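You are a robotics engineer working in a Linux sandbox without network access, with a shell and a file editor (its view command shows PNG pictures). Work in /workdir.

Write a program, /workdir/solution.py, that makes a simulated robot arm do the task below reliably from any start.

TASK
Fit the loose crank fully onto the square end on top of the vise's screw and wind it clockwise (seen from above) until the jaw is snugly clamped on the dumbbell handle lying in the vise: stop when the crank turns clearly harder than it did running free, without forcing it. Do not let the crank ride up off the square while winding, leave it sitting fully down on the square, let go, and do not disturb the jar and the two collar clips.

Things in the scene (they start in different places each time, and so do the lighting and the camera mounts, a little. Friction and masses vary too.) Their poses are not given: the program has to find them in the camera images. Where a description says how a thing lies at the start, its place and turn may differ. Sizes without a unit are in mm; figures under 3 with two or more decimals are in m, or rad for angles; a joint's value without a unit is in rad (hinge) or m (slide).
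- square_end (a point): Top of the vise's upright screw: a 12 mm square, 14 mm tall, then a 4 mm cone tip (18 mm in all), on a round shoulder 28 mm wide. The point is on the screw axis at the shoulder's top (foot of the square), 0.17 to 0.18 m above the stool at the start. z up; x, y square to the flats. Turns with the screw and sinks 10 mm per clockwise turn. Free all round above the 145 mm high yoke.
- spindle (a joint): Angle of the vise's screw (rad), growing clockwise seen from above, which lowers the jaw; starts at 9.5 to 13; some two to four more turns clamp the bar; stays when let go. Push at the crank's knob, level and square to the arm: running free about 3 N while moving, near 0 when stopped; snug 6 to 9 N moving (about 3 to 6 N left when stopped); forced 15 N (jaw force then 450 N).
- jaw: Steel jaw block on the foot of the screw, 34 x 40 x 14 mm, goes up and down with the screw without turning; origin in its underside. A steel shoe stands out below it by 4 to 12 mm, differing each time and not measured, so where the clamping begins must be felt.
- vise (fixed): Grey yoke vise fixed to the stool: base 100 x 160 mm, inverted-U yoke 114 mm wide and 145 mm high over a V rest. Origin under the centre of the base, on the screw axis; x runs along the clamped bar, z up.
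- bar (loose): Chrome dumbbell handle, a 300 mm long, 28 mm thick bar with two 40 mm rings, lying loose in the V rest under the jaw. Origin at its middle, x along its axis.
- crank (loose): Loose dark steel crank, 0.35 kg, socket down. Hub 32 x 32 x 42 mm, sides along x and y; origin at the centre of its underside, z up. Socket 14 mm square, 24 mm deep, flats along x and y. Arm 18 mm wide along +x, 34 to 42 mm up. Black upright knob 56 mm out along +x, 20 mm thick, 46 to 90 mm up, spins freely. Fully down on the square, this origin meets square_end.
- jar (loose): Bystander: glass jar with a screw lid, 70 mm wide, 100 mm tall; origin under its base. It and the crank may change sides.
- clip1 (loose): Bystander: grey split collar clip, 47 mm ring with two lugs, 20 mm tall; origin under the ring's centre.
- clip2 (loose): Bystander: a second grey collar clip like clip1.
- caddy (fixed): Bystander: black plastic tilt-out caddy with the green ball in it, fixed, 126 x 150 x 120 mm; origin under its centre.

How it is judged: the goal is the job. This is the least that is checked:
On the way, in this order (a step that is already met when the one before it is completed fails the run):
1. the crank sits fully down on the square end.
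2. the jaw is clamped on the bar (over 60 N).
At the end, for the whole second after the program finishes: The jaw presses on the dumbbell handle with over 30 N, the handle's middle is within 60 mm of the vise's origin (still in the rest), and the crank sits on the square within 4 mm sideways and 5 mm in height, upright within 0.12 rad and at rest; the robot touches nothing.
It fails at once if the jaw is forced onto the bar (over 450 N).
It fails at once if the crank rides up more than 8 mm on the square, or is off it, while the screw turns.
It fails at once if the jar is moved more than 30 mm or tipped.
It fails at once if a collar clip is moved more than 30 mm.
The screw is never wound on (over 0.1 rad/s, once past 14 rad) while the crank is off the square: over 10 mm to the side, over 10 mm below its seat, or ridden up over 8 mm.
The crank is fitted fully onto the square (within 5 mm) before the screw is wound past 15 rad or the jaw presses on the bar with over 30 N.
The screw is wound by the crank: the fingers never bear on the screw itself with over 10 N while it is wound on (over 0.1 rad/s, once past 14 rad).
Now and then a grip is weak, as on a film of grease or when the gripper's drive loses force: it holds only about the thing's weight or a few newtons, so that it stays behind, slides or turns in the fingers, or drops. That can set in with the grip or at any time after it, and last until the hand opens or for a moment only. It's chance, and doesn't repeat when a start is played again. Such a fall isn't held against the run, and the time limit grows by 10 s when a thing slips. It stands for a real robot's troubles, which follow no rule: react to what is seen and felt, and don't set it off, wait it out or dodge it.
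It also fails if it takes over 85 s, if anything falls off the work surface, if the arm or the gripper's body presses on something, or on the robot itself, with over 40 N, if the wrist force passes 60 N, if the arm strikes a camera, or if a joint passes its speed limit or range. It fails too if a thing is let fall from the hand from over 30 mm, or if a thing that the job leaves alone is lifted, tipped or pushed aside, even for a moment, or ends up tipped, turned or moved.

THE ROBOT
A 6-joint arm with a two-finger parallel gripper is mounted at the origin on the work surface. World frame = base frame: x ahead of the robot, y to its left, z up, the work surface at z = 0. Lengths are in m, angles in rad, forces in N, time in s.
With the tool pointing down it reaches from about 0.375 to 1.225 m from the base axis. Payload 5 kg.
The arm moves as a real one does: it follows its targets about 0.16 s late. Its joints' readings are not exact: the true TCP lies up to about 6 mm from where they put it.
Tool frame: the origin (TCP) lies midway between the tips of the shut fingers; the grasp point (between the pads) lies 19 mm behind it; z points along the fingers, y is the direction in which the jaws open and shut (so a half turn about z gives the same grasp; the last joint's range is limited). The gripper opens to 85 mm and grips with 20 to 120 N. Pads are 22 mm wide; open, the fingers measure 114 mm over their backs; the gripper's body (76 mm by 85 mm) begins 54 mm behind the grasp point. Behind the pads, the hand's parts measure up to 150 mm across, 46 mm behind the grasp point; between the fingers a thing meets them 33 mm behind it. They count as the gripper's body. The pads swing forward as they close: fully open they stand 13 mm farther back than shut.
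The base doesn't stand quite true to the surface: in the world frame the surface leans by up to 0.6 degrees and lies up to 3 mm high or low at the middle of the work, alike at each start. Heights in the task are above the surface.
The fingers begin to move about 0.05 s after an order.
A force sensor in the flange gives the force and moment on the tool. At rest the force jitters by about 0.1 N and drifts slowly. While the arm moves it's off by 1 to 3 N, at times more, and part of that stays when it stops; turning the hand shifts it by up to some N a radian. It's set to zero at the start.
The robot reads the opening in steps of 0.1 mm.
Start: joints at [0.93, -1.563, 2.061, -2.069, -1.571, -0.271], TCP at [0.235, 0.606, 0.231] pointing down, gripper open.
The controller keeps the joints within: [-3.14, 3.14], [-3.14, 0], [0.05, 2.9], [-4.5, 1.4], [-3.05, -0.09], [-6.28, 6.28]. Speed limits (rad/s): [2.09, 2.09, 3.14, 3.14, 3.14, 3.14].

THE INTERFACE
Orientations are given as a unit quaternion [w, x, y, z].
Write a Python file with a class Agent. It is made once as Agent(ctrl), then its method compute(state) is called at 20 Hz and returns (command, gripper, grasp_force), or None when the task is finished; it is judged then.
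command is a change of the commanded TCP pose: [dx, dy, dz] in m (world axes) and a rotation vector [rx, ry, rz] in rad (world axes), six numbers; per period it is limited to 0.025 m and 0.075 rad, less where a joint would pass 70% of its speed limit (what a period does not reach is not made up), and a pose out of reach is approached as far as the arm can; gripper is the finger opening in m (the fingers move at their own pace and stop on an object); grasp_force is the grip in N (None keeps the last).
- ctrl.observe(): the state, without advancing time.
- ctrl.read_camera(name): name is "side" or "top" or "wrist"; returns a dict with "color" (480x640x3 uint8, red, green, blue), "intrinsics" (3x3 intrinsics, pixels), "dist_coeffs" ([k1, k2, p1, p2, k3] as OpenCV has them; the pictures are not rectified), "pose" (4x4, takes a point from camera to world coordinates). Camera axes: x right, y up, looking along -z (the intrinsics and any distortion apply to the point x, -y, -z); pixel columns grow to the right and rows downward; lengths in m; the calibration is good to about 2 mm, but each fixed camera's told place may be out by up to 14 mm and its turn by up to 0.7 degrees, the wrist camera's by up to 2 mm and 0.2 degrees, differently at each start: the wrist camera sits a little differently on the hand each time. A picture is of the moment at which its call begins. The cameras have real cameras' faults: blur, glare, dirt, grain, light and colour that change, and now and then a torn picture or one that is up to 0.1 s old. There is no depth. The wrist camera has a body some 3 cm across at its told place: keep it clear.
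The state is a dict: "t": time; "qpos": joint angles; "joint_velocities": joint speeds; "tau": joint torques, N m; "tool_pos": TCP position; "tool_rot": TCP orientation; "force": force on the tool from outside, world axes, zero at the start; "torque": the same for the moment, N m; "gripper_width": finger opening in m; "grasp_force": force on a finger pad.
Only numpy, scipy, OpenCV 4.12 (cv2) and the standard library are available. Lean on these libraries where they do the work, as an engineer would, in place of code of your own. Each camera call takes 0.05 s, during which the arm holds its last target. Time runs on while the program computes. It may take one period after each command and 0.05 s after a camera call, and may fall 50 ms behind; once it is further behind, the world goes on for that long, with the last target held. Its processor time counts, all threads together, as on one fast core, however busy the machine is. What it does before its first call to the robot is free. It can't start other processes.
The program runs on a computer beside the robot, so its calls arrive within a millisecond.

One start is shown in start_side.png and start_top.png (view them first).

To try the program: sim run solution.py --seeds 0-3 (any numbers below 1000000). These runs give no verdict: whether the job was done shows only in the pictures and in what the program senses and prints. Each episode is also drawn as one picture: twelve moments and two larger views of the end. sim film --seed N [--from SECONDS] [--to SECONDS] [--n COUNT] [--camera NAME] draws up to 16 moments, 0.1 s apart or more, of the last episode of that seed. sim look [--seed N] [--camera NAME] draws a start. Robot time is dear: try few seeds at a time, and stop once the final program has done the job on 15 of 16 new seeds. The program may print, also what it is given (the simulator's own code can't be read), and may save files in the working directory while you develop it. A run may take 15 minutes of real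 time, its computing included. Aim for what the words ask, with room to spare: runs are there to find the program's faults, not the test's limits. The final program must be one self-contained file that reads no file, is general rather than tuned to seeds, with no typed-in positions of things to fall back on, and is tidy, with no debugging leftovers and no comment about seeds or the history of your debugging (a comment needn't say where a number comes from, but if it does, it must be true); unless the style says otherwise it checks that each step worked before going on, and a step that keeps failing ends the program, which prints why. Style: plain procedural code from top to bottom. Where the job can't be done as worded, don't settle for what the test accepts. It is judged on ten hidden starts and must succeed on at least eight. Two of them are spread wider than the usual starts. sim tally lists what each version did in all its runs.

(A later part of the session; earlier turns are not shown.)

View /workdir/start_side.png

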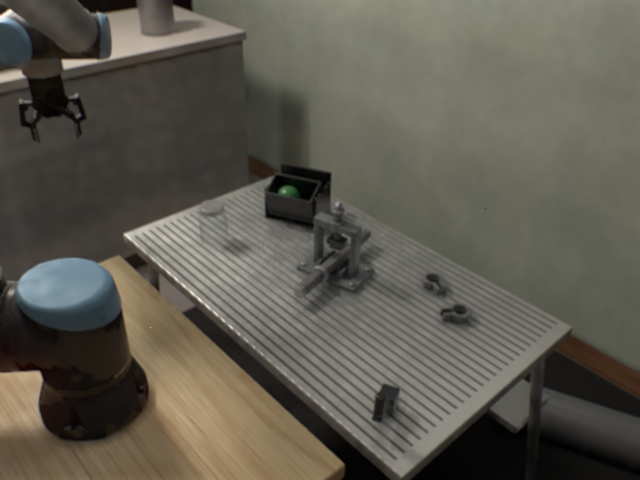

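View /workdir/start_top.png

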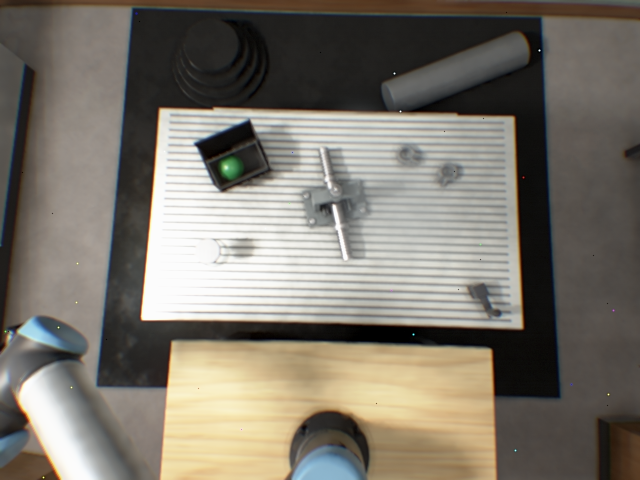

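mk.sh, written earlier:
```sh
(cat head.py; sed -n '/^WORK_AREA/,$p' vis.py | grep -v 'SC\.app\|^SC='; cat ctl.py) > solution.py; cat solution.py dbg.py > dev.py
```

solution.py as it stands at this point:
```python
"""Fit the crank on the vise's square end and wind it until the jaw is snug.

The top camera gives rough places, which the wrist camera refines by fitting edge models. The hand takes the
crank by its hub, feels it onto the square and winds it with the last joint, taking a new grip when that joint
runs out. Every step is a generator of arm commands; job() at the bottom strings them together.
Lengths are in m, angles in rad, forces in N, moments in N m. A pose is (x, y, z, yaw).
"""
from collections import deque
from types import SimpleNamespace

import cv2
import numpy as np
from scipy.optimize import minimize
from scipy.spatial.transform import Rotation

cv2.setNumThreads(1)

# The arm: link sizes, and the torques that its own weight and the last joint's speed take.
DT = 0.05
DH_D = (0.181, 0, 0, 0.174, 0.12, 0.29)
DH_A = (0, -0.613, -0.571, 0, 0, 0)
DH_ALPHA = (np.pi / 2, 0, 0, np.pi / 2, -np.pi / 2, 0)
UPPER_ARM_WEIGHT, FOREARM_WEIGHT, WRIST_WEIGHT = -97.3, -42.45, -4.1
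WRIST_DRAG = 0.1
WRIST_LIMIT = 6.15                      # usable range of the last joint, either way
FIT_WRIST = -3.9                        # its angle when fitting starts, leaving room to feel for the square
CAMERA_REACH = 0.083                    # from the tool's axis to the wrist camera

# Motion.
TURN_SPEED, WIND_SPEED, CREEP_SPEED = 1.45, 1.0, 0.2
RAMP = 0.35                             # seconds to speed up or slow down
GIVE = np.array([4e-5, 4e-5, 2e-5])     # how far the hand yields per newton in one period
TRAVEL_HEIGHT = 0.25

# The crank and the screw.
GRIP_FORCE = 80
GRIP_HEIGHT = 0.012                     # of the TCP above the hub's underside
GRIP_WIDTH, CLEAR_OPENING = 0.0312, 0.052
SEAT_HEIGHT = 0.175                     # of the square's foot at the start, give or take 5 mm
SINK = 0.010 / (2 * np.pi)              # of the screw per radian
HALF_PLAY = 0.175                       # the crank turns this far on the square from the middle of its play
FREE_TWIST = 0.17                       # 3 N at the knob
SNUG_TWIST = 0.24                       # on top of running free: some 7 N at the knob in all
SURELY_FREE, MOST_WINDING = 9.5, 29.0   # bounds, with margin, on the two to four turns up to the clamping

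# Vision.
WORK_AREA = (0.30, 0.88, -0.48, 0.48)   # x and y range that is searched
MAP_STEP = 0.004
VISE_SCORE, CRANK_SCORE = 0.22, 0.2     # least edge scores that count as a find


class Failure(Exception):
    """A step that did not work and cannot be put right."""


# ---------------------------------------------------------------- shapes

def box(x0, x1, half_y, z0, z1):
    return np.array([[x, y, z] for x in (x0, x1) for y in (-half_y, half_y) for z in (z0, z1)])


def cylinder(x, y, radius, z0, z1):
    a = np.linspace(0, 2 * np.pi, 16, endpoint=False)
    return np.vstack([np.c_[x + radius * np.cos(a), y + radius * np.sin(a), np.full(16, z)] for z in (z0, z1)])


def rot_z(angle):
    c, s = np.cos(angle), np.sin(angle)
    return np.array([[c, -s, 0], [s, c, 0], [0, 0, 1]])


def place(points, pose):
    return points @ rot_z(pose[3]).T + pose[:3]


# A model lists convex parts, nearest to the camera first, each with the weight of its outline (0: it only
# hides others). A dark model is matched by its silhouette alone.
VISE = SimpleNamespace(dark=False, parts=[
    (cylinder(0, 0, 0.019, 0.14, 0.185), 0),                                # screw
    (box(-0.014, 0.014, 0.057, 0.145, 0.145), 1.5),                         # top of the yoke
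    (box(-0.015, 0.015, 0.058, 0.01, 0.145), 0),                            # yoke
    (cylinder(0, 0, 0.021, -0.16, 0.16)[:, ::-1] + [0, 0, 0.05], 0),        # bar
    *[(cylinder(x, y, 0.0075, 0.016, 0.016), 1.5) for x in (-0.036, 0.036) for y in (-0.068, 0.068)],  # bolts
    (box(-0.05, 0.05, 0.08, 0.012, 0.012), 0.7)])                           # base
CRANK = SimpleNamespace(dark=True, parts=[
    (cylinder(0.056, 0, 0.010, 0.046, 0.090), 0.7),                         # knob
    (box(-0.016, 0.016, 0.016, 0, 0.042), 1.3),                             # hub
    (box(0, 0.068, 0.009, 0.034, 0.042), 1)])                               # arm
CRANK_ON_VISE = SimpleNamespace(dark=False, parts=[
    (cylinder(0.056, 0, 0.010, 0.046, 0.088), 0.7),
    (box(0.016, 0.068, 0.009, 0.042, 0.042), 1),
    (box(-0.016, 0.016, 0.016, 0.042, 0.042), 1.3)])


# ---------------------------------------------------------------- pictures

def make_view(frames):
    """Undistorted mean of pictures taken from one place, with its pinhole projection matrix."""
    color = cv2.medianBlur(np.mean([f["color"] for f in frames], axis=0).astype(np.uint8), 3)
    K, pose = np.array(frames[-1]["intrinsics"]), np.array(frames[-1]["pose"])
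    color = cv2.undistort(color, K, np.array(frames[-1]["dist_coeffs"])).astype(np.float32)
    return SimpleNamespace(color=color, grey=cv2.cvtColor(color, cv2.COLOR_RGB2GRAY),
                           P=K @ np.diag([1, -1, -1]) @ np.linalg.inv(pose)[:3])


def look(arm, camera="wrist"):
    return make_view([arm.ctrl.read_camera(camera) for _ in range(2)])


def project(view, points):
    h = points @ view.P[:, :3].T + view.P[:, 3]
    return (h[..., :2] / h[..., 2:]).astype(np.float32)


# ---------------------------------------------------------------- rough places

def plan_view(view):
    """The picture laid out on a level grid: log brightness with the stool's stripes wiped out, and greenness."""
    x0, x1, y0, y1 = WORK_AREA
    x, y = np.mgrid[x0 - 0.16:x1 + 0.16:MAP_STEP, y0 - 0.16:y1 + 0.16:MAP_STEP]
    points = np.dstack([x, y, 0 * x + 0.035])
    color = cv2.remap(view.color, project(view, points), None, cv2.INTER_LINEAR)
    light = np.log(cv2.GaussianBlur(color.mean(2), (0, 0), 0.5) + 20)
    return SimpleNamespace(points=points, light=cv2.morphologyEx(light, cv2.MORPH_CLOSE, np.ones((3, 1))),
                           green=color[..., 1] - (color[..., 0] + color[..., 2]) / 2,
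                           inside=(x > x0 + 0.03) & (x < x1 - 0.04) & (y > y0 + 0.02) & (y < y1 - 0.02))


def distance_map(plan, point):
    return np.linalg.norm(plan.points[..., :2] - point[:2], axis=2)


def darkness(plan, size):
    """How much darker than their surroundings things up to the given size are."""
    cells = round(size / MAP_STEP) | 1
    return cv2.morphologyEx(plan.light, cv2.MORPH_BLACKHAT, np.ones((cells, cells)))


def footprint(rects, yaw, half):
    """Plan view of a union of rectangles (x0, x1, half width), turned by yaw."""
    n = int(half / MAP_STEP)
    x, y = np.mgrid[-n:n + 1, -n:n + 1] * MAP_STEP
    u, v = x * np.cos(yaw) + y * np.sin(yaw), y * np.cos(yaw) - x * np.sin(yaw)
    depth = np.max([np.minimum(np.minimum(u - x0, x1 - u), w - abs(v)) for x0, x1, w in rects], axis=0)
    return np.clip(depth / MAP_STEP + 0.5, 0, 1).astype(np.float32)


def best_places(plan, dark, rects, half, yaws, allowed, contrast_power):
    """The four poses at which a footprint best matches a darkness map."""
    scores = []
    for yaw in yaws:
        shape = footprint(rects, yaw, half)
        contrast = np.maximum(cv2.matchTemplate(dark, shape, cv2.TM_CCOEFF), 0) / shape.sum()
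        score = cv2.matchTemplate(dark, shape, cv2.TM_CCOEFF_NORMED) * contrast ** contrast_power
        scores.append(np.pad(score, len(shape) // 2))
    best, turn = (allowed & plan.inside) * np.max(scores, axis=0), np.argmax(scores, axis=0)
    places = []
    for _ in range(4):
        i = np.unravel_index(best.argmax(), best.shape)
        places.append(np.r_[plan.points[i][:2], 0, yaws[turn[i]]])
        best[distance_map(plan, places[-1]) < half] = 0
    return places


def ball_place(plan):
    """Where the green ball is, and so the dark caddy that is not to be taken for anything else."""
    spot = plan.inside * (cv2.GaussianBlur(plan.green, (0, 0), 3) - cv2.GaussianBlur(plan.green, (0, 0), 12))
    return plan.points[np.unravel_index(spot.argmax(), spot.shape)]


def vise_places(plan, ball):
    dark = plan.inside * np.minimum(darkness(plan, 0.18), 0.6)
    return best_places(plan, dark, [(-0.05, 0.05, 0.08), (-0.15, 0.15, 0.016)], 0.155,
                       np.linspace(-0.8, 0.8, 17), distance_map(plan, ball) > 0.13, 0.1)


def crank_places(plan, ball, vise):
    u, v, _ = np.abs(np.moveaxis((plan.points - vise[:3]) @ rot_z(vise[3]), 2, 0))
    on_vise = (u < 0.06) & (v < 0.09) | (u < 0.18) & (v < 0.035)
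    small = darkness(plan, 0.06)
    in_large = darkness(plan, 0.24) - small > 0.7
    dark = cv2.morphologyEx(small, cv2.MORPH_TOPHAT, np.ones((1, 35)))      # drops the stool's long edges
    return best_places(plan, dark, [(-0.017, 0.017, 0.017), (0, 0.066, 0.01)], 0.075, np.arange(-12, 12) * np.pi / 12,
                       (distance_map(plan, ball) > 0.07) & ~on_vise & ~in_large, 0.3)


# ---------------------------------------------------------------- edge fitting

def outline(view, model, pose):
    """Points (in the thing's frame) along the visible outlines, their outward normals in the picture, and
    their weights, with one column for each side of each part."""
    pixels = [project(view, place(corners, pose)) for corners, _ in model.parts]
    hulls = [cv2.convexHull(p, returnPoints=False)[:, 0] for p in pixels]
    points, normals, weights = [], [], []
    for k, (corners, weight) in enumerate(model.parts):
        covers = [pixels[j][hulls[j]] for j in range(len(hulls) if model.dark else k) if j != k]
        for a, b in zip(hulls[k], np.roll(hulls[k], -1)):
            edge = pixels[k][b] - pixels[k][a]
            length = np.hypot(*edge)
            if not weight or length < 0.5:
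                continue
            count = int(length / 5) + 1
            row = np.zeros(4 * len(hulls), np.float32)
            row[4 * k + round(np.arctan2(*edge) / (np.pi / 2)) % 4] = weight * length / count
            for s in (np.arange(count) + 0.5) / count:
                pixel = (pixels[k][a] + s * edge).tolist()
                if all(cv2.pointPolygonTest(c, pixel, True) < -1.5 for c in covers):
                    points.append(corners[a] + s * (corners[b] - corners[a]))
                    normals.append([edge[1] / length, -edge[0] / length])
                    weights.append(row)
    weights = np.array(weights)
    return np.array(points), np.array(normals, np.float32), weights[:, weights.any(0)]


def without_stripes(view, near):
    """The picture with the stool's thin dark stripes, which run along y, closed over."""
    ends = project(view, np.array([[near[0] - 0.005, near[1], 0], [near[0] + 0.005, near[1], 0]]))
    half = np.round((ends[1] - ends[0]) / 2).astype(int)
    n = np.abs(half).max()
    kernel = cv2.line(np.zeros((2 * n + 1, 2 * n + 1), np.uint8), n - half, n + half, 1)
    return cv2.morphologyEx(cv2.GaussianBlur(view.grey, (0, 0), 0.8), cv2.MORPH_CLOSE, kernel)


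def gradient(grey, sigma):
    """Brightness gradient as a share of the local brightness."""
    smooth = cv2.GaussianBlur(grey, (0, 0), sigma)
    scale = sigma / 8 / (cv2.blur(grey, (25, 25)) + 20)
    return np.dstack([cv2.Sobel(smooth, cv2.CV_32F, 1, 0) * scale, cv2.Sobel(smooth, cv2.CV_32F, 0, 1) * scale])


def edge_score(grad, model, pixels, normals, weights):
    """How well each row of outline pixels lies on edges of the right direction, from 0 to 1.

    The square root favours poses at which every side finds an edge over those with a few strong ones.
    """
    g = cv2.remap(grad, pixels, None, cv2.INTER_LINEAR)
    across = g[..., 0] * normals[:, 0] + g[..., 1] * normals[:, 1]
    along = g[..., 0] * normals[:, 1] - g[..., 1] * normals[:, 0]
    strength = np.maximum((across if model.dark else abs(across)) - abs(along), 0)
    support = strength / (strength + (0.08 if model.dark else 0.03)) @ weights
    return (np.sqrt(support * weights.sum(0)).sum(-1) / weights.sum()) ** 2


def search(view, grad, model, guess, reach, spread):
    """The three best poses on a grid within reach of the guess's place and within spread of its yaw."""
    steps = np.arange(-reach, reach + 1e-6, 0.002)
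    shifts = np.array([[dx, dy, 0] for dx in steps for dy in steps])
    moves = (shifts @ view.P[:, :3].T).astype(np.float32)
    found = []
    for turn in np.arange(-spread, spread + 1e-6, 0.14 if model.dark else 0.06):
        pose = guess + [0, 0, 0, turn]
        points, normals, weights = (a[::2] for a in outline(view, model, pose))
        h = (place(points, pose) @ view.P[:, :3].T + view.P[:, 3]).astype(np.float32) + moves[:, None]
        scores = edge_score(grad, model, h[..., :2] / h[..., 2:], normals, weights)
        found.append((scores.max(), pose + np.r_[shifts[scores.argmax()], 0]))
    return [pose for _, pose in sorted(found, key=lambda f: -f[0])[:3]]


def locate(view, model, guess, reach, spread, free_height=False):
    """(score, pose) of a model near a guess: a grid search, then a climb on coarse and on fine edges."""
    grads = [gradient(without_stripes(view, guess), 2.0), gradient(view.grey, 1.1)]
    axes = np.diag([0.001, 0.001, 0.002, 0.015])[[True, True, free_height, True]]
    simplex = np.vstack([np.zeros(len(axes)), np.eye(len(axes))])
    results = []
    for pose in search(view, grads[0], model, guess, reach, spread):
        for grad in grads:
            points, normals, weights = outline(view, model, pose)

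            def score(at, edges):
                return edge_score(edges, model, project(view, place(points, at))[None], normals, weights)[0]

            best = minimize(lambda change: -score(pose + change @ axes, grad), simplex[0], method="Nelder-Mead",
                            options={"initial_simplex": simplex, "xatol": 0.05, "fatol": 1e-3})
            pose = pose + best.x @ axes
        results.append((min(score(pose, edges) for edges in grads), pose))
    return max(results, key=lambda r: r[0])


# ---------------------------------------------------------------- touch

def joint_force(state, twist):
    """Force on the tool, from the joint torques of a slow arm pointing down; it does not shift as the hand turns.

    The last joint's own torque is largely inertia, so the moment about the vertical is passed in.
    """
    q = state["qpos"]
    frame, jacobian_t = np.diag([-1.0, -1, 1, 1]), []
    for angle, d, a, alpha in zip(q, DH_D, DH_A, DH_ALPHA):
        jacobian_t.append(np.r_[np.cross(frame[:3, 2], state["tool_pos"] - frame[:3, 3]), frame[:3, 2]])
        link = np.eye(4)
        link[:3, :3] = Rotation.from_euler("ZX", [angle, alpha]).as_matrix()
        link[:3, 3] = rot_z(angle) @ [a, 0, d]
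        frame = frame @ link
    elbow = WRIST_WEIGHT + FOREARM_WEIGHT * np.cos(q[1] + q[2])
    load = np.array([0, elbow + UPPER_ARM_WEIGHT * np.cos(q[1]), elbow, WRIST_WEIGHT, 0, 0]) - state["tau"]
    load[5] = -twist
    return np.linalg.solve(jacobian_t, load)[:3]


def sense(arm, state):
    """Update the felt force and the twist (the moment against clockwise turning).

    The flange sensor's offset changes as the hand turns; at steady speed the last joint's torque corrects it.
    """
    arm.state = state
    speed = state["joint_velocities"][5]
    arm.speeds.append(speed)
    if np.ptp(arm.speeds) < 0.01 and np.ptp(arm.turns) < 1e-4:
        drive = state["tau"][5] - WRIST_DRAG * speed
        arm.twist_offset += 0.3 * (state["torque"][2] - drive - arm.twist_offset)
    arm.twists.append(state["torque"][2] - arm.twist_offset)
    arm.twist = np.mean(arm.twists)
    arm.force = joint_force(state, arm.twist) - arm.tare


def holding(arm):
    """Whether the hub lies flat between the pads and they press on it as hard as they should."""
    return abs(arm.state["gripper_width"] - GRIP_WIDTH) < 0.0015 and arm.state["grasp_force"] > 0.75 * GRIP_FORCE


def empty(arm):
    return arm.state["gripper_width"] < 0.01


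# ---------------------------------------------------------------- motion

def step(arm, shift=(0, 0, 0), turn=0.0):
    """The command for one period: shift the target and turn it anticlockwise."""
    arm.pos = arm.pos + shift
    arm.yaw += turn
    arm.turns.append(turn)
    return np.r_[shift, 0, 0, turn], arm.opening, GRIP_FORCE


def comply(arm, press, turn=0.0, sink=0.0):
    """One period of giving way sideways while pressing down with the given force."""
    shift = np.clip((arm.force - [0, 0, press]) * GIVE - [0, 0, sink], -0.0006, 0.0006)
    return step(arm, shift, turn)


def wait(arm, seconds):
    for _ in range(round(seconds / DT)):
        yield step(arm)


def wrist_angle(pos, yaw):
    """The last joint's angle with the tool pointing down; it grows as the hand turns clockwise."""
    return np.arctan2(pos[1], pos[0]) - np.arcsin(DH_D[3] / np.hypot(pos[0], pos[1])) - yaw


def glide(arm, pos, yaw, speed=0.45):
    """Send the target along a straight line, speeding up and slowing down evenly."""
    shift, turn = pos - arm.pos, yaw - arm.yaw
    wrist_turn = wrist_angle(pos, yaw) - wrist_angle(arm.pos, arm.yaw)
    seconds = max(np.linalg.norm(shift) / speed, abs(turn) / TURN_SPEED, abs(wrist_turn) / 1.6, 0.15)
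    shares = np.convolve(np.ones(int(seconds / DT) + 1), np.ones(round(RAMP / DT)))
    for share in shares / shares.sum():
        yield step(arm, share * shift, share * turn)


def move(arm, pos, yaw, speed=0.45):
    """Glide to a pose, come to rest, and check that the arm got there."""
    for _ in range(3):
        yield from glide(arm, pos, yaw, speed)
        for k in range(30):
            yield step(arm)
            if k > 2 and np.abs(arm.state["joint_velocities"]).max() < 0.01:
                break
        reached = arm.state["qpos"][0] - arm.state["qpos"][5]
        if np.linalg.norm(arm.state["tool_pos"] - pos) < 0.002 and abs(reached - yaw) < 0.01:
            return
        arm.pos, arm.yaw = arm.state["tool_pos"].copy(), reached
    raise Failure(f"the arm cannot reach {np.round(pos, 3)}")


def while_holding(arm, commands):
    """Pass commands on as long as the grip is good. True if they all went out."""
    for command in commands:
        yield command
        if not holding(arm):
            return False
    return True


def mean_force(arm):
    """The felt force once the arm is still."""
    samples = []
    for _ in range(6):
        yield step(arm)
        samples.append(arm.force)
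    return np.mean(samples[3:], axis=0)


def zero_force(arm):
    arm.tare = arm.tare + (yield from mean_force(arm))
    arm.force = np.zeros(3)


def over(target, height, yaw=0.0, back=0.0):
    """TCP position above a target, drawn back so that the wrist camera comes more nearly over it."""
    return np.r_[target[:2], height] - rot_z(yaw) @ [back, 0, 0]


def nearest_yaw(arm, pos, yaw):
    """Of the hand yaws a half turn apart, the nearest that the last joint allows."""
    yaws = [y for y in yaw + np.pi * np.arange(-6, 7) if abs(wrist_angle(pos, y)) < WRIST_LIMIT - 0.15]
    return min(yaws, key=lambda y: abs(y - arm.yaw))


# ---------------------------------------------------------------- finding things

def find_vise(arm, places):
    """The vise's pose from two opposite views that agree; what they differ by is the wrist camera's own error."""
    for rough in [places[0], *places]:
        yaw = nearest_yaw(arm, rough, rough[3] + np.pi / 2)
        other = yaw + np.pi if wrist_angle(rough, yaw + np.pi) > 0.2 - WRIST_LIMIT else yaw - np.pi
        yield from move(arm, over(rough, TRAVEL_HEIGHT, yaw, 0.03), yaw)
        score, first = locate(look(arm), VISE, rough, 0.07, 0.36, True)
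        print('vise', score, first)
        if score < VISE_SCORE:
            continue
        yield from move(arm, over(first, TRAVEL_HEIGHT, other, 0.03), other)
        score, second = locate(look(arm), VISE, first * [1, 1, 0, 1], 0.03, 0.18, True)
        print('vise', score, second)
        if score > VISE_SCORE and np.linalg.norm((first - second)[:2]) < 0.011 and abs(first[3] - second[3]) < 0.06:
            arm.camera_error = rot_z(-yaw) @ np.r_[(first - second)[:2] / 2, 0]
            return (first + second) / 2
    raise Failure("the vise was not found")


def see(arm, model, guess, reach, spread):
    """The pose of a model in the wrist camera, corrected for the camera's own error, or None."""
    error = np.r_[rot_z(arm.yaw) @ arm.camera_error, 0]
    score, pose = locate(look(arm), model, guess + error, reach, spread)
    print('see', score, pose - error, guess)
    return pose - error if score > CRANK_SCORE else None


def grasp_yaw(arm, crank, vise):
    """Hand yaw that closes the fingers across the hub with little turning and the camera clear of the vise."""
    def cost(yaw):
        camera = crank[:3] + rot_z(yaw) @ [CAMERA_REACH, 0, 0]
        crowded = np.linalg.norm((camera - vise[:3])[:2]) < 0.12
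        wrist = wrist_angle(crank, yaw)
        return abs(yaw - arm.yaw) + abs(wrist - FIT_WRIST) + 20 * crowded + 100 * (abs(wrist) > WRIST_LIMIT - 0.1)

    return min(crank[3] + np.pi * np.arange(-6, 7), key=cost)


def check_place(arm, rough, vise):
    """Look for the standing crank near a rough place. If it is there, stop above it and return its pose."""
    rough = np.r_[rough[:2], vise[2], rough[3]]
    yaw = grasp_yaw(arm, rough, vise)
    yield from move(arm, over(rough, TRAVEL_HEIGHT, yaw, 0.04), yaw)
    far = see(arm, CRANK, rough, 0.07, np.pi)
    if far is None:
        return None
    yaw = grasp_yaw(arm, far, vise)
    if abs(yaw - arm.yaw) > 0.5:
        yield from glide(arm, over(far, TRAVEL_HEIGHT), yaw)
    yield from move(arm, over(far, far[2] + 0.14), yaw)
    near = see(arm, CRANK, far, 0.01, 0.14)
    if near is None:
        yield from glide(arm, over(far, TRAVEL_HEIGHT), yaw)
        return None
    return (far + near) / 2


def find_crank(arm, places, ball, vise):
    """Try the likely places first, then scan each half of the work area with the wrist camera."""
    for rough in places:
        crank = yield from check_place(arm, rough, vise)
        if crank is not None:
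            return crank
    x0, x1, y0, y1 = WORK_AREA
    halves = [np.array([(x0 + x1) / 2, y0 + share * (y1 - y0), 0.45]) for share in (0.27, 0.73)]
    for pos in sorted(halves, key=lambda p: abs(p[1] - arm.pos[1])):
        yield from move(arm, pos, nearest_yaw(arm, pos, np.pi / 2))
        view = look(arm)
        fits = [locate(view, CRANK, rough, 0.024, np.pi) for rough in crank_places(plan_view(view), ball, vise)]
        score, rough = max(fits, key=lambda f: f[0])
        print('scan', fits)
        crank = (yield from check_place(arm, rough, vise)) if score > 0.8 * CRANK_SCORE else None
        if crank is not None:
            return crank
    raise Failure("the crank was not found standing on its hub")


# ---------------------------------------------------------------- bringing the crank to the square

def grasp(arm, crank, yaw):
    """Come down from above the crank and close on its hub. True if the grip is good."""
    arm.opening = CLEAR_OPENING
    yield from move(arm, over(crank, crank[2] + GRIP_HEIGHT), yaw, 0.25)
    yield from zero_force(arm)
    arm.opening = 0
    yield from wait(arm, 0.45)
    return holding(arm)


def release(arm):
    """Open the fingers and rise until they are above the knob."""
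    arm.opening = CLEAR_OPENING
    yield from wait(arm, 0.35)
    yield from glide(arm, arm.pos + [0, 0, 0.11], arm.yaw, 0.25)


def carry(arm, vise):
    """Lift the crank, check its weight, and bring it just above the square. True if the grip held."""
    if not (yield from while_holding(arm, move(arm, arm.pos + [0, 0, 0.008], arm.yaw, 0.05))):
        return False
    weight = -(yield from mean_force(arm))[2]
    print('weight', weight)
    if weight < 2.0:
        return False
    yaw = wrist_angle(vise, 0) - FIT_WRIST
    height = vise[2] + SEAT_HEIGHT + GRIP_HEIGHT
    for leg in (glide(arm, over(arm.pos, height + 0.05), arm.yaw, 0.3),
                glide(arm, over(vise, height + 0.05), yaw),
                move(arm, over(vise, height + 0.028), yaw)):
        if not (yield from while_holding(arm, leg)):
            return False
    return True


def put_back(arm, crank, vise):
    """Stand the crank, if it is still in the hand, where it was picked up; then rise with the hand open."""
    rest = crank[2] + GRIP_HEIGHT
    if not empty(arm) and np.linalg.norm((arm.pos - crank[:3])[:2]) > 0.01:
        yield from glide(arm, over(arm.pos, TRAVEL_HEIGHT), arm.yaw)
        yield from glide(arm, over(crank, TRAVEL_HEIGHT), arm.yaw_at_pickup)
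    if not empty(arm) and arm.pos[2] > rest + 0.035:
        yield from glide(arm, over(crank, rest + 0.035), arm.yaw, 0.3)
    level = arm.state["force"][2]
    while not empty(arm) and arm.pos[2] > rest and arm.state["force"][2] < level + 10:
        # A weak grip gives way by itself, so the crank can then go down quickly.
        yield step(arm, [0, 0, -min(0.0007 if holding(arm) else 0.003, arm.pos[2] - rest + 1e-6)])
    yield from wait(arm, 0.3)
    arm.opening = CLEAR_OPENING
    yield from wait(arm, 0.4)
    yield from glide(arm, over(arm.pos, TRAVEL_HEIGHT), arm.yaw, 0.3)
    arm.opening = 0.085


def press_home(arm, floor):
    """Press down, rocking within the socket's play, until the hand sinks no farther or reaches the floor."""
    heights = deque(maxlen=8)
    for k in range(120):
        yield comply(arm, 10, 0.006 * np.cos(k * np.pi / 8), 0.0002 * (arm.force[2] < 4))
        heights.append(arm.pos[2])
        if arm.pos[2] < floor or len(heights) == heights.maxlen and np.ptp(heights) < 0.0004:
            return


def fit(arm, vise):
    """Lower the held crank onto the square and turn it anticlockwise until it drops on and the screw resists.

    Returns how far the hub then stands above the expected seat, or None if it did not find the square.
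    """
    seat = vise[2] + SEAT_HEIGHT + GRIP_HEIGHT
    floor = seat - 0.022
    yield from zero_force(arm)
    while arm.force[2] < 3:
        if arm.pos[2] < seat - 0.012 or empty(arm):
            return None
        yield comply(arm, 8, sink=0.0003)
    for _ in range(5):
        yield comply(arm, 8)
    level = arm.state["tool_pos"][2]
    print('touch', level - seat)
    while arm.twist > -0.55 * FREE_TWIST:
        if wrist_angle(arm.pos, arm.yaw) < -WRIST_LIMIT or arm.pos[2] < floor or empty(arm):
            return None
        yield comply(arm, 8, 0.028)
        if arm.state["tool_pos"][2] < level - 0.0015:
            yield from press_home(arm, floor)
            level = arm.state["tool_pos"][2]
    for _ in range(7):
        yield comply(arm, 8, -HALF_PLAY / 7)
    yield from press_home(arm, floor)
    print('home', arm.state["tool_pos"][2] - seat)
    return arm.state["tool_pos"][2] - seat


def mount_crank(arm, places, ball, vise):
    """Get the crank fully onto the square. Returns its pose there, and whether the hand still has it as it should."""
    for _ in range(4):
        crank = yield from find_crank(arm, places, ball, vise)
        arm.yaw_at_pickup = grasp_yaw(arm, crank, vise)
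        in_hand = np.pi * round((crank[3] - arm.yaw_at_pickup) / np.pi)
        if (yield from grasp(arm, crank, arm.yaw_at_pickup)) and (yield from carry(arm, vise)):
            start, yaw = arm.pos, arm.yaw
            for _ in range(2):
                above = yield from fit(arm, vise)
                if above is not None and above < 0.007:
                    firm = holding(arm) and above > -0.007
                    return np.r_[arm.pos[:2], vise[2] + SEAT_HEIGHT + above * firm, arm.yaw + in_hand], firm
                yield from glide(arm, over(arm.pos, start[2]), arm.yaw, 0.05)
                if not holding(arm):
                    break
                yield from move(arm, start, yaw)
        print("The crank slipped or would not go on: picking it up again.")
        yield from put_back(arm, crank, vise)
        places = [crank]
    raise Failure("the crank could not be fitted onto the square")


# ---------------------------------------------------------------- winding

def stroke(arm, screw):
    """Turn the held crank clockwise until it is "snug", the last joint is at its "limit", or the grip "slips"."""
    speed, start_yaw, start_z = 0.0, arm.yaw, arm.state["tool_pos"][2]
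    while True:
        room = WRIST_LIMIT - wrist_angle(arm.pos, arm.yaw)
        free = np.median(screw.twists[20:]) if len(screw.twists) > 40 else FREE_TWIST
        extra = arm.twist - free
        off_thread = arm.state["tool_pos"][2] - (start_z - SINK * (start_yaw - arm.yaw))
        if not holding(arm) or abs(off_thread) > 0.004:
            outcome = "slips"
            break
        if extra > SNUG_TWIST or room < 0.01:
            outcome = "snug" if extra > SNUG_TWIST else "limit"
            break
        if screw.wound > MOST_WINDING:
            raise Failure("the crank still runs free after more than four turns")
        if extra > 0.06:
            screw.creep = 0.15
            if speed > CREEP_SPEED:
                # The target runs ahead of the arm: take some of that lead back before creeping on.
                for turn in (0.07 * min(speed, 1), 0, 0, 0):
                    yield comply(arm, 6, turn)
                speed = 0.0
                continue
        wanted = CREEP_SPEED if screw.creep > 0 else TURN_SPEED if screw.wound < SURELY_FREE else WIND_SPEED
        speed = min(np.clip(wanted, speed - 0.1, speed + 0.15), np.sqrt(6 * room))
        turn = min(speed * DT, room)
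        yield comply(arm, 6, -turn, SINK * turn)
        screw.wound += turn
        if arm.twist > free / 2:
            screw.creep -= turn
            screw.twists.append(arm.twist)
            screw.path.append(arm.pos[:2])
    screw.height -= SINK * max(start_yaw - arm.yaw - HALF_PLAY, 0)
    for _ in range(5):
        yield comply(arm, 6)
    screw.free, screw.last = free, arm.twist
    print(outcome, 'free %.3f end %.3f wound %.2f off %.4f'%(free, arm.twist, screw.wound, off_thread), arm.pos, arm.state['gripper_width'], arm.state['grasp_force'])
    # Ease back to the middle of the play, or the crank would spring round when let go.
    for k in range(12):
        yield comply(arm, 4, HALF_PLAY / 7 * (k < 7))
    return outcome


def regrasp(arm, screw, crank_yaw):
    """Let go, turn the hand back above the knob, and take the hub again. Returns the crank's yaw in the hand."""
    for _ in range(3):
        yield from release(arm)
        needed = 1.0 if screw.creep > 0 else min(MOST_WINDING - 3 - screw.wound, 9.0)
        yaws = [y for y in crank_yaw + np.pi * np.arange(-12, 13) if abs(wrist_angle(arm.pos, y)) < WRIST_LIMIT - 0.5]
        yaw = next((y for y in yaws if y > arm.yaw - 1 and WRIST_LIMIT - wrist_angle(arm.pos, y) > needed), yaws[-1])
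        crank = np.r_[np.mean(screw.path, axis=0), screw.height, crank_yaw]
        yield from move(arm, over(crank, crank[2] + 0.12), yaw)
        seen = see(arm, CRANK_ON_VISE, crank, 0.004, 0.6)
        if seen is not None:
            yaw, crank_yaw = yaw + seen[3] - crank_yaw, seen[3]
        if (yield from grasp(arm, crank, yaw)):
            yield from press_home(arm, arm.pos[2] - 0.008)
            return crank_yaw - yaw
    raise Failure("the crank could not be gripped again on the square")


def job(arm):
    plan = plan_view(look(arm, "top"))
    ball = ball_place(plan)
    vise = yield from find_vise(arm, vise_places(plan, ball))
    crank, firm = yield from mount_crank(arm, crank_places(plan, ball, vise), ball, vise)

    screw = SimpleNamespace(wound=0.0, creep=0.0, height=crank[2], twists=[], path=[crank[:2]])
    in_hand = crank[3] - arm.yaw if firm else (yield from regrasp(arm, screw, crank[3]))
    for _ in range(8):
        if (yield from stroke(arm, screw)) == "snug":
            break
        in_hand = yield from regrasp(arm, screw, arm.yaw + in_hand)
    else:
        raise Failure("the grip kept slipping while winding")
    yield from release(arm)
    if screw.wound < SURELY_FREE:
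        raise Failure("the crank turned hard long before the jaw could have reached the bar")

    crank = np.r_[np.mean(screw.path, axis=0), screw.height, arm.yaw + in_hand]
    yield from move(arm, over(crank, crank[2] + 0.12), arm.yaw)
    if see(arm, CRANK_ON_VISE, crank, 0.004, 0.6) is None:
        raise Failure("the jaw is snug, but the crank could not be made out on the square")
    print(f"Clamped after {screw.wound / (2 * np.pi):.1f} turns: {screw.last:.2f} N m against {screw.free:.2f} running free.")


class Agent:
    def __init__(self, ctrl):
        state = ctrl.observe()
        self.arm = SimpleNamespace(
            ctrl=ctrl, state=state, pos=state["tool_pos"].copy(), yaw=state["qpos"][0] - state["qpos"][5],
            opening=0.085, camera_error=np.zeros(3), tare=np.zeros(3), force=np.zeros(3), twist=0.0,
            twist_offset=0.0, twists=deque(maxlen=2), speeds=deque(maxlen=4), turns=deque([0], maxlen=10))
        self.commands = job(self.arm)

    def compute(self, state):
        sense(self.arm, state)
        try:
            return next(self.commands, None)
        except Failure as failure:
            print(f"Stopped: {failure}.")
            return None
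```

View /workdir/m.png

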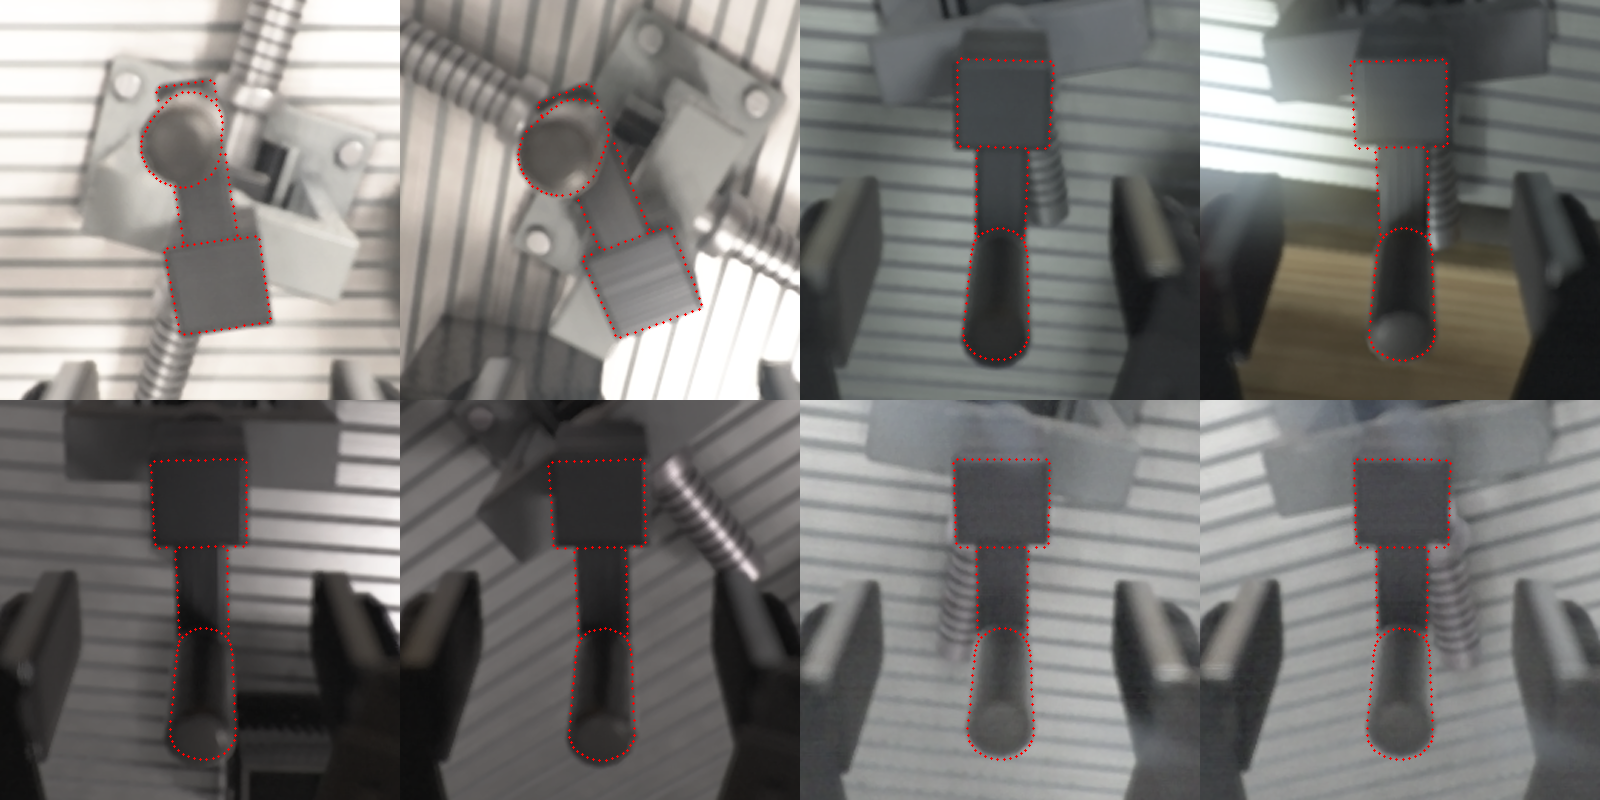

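```bash
cd /workdir; python3 - <<'E'
s=open('solution.py').read()
s=s.replace("VISE_SCORE, CRANK_SCORE = 0.22, 0.2     # least edge scores that count as a find\n","")
s=s.replace("VISE = SimpleNamespace(dark=False, parts","VISE = SimpleNamespace(dark=False, least=0.22, parts").replace("CRANK = SimpleNamespace(dark=True, parts","CRANK = SimpleNamespace(dark=True, least=0.2, parts").replace("CRANK_ON_VISE = SimpleNamespace(dark=False, least=0.22,","CRANK_ON_VISE = SimpleNamespace(dark=False, least=0.27,")
s=s.replace("A dark model is matched by its silhouette alone.","A dark model is matched by its silhouette alone. least is the edge score that counts as a find.")
s=s.replace("VISE_SCORE","VISE.least").replace("if score > CRANK_SCORE else None","if score > model.least else None").replace("CRANK_SCORE","CRANK.least")
s=s.replace("(u < 0.06) & (v < 0.09) | (u < 0.18) & (v < 0.035)","(u < 0.075) & (v < 0.09) | (u < 0.19) & (v < 0.05)").replace("np.ones((1, 35))","np.ones((1, 51))")
open('solution.py','w').write(s)
E
cat > t6.py <<'E'
from solution import *;import pickle
L,F=pickle.load(open('d/r10.pkl','rb'));pl=plan_view(make_view(F[0][2]));b=ball_place(pl);v=np.array([.537,.126,0,-.26]);print(b,crank_places(pl,b,v))
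small=darkness(pl,.06);big=darkness(pl,.24)-small
cv2.imwrite('m.png',cv2.resize(np.clip(np.hstack([small,big,1.*(big>.7)])*200,0,255).astype(np.uint8),None,fx=2,fy=2))
E
python3 t6.py; echo 'cat solution.py dbg.py > dev.py' > mk.sh; sh mk.sh;  for s in 2 4-5 19 68 45; do sim run dev.py --seeds $s > o_$s.txt & done; wait; cat o_*.txt; rm o_*
```

View /workdir/m.png

```text
[0.668 0.368 0.035] [array([ 0.704     , -0.18      ,  0.        , -1.83259571]), array([ 0.54      , -0.204     ,  0.        ,  1.30899694]), array([ 0.748     , -0.304     ,  0.        ,  1.83259571]), array([0.58      , 0.284     , 0.        , 1.57079633])]
seed 19: stopped at 15.72 s: the force at the wrist passed 60 N (15.72 s, 1.5 s of it while the program computed)
  peaks (forces smoothed over 0.04 s; joint_speed as a share of its limit): {'wrist_N': 78.22, 'joint_speed': 0.52}
  printed:
    vise 0.40724444 [ 0.5346  0.1263 -0.0031 -0.26  ]
    vise 0.33505204 [ 0.54    0.1267  0.0083 -0.2686]
    see 0.1116792 [ 0.7122 -0.2043  0.0026 -3.1703] [ 0.704  -0.18    0.0026 -1.8326]
    see 0.10363502 [ 0.5405 -0.1999  0.0026 -1.3037] [ 0.54   -0.204   0.0026  1.309 ]
    see 0.116448514 [ 0.75   -0.2999  0.0026 -1.3095] [ 0.748  -0.304   0.0026  1.8326]
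    see 0.28622428 [0.5871 0.2708 0.0026 1.8282] [0.58   0.284  0.0026 1.5708]
    see 0.30042335 [0.5861 0.2701 0.0026 1.8287] [0.5871 0.2708 0.0026 1.8282]
seed 19 drawn, picture: /workdir/pics/film_27_19.png
1 run
seed 2: ran (58.4 s, 0.75 s of it while the program computed)
  peaks (forces smoothed over 0.04 s; joint_speed as a share of its limit): {'wrist_N': 15.77, 'joint_speed': 0.6}
  printed:
    vise 0.26893643 [ 0.4382 -0.1341 -0.0001 -0.243 ]
    vise 0.40703854 [ 0.441  -0.1316 -0.0024 -0.2462]
    see 0.35138416 [ 0.5367 -0.2489 -0.0013 -0.3562] [ 0.544  -0.248  -0.0013 -0.2618]
    see 0.40109992 [ 0.5362 -0.2472 -0.0013 -0.3578] [ 0.5367 -0.2489 -0.0013 -0.3562]
    weight 3.0178363440689693
    touch 0.01281373687977369
    home -0.0004523989128340511
    limit free 0.159 end 0.153 wound 10.58 off 0.0007 [ 0.4387 -0.1336  0.1688] 0.031069999999999997 80.1372820045799
    see 0.5060387 [ 0.4382 -0.1342  0.1567 -6.6642] [ 0.4383 -0.1332  0.1567 -6.6597]
    snug free 0.158 end 0.403 wound 18.92 off 0.0005 [ 0.4383 -0.1329  0.1557] 0.031069999999999997 79.99456329736859
    see 0.4646233 [  0.4365  -0.1329   0.1438 -14.7305] [  0.4382  -0.1331   0.1438 -14.7542]
    Clamped after 3.0 turns: 0.40 N m against 0.16 running free.
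    log 20
seed 2 drawn, picture: /workdir/pics/film_25_2.png
1 run
seed 4: ran (52.85 s, 0.75 s of it while the program computed)
  peaks (forces smoothed over 0.04 s; joint_speed as a share of its limit): {'wrist_N': 13.23, 'joint_speed': 0.51}
  printed:
    vise 0.3370593 [ 0.5828 -0.0653  0.002  -0.2449]
    vise 0.32814646 [ 0.5854 -0.0681 -0.0058 -0.2423]
    see 0.444201 [ 0.5901 -0.259  -0.0019  1.9082] [ 0.572  -0.252  -0.0019  1.8326]
    see 0.42150307 [ 0.5895 -0.2594 -0.0019  1.9026] [ 0.5901 -0.259  -0.0019  1.9082]
    weight 3.0759205686907536
    touch 0.011681577210301275
    home -0.0017571819173851366
    limit free 0.160 end 0.151 wound 10.85 off 0.0007 [ 0.5829 -0.0684  0.1665] 0.031069999999999997 80.17817969113821
    see 0.47339332 [ 0.5862 -0.0688  0.1544 -9.4687] [ 0.5834 -0.0683  0.1544 -9.5344]
    snug free 0.159 end 0.418 wound 16.71 off 0.0005 [ 0.5832 -0.0684  0.1573] 0.031069999999999997 78.11752550303936
    see 0.4746277 [  0.5844  -0.0687   0.1455 -15.1268] [  0.5833  -0.0683   0.1455 -15.0887]
    Clamped after 2.7 turns: 0.42 N m against 0.16 running free.
    log 19
seed 5: ran (57.51 s, 1.01 s of it while the program computed)
  peaks (forces smoothed over 0.04 s; joint_speed as a share of its limit): {'wrist_N': 13.19, 'joint_speed': 0.49}
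  printed:
    vise 0.34047422 [ 0.534  -0.0531 -0.0005 -0.1285]
    vise 0.43730107 [ 0.5364 -0.0556 -0.0014 -0.1322]
    see 0.44487333 [ 0.4101 -0.3716 -0.0009  2.0482] [ 0.404  -0.368  -0.0009  2.0944]
    see 0.4627976 [ 0.4092 -0.3714 -0.0009  2.0483] [ 0.4101 -0.3716 -0.0009  2.0482]
    The crank slipped or would not go on: picking it up again.
    see 0.47431225 [ 0.4106 -0.3716 -0.0009  2.0588] [ 0.4097 -0.3715 -0.0009  2.0483]
    see 0.45866898 [ 0.4094 -0.3713 -0.0009  2.0458] [ 0.4106 -0.3716 -0.0009  2.0588]
    weight 2.8715567569023484
    touch 0.01291901665789258
    home -0.0004212584032695921
    limit free 0.161 end 0.116 wound 11.26 off 0.0008 [ 0.5336 -0.0546  0.1681] 0.03094 80.00938860699534
    see 0.5976451 [ 0.5329 -0.0552  0.156  -6.408 ] [ 0.534  -0.055   0.156  -6.4029]
    snug free 0.162 end 0.430 wound 14.35 off 0.0006 [ 0.5339 -0.0548  0.1634] 0.03094 80.07630263920873
    see 0.4391505 [ 0.5361 -0.0555  0.1515 -9.2593] [ 0.5339 -0.0549  0.1515 -9.248 ]
    Clamped after 2.3 turns: 0.43 N m against 0.16 running free.
    log 21
seed 4 drawn, picture: /workdir/pics/film_29_4.png
seed 5 drawn, picture: /workdir/pics/film_29_5.png
2 run
seed 45: ran (66.43 s, 0.78 s of it while the program computed)
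  peaks (forces smoothed over 0.04 s; joint_speed as a share of its limit): {'wrist_N': 13.85, 'joint_speed': 0.52}
  printed:
    vise 0.2812343 [ 0.4476 -0.0012 -0.0012  0.1797]
    vise 0.39809352 [ 0.4506  0.0027 -0.0026  0.1759]
    see 0.32426003 [ 0.5137 -0.1582 -0.0019 -0.3973] [ 0.528  -0.168  -0.0019 -0.5236]
    see 0.31590945 [ 0.5127 -0.159  -0.0019 -0.3949] [ 0.5137 -0.1582 -0.0019 -0.3973]
    weight 3.0201175529679833
    touch 0.016220559851112898
    home 0.0028650328046693485
    limit free 0.166 end 0.145 wound 10.99 off 0.0008 [0.4471 0.0008 0.1709] 0.031069999999999997 79.95516006834805
    see 0.37116888 [ 0.4497  0.0003  0.1587 -9.5446] [ 0.4479  0.0003  0.1587 -9.515 ]
    limit free 0.162 end 0.298 wound 20.56 off 0.0005 [0.4484 0.0004 0.1556] 0.031069999999999997 80.18711104989052
    see 0.32154527 [  0.4457   0.0016   0.1438 -18.8713] [  0.4478   0.0005   0.1438 -18.9385]
    snug free 0.163 end 0.451 wound 21.07 off 0.0005 [0.4474 0.0005 0.1554] 0.031069999999999997 77.54006087779999
    see 0.25462747 [  0.4475   0.0028   0.1434 -19.2111] [  0.4478   0.0005   0.1434 -19.1313]
    Stopped: the jaw is snug, but the crank could not be made out on the square.
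    log 22
seed 45 drawn, picture: /workdir/pics/film_26_45.png
1 run
seed 68: stopped at 9.30 s: the force at the wrist passed 60 N (9.3 s, 0.69 s of it while the program computed)
  peaks (forces smoothed over 0.04 s; joint_speed as a share of its limit): {'wrist_N': 89.41, 'joint_speed': 0.44}
  printed:
    vise 0.46053705 [ 0.5564  0.0286 -0.0013  0.0614]
    vise 0.37395743 [0.5598 0.028  0.0009 0.0757]
    see 0.4205781 [ 0.5824  0.2393 -0.0002 -0.7017] [ 0.596   0.244  -0.0002 -0.5236]
    see 0.43353012 [ 0.5822  0.2391 -0.0002 -0.7038] [ 0.5824  0.2393 -0.0002 -0.7017]
seed 68 drawn, picture: /workdir/pics/film_28_68.png
1 run
```

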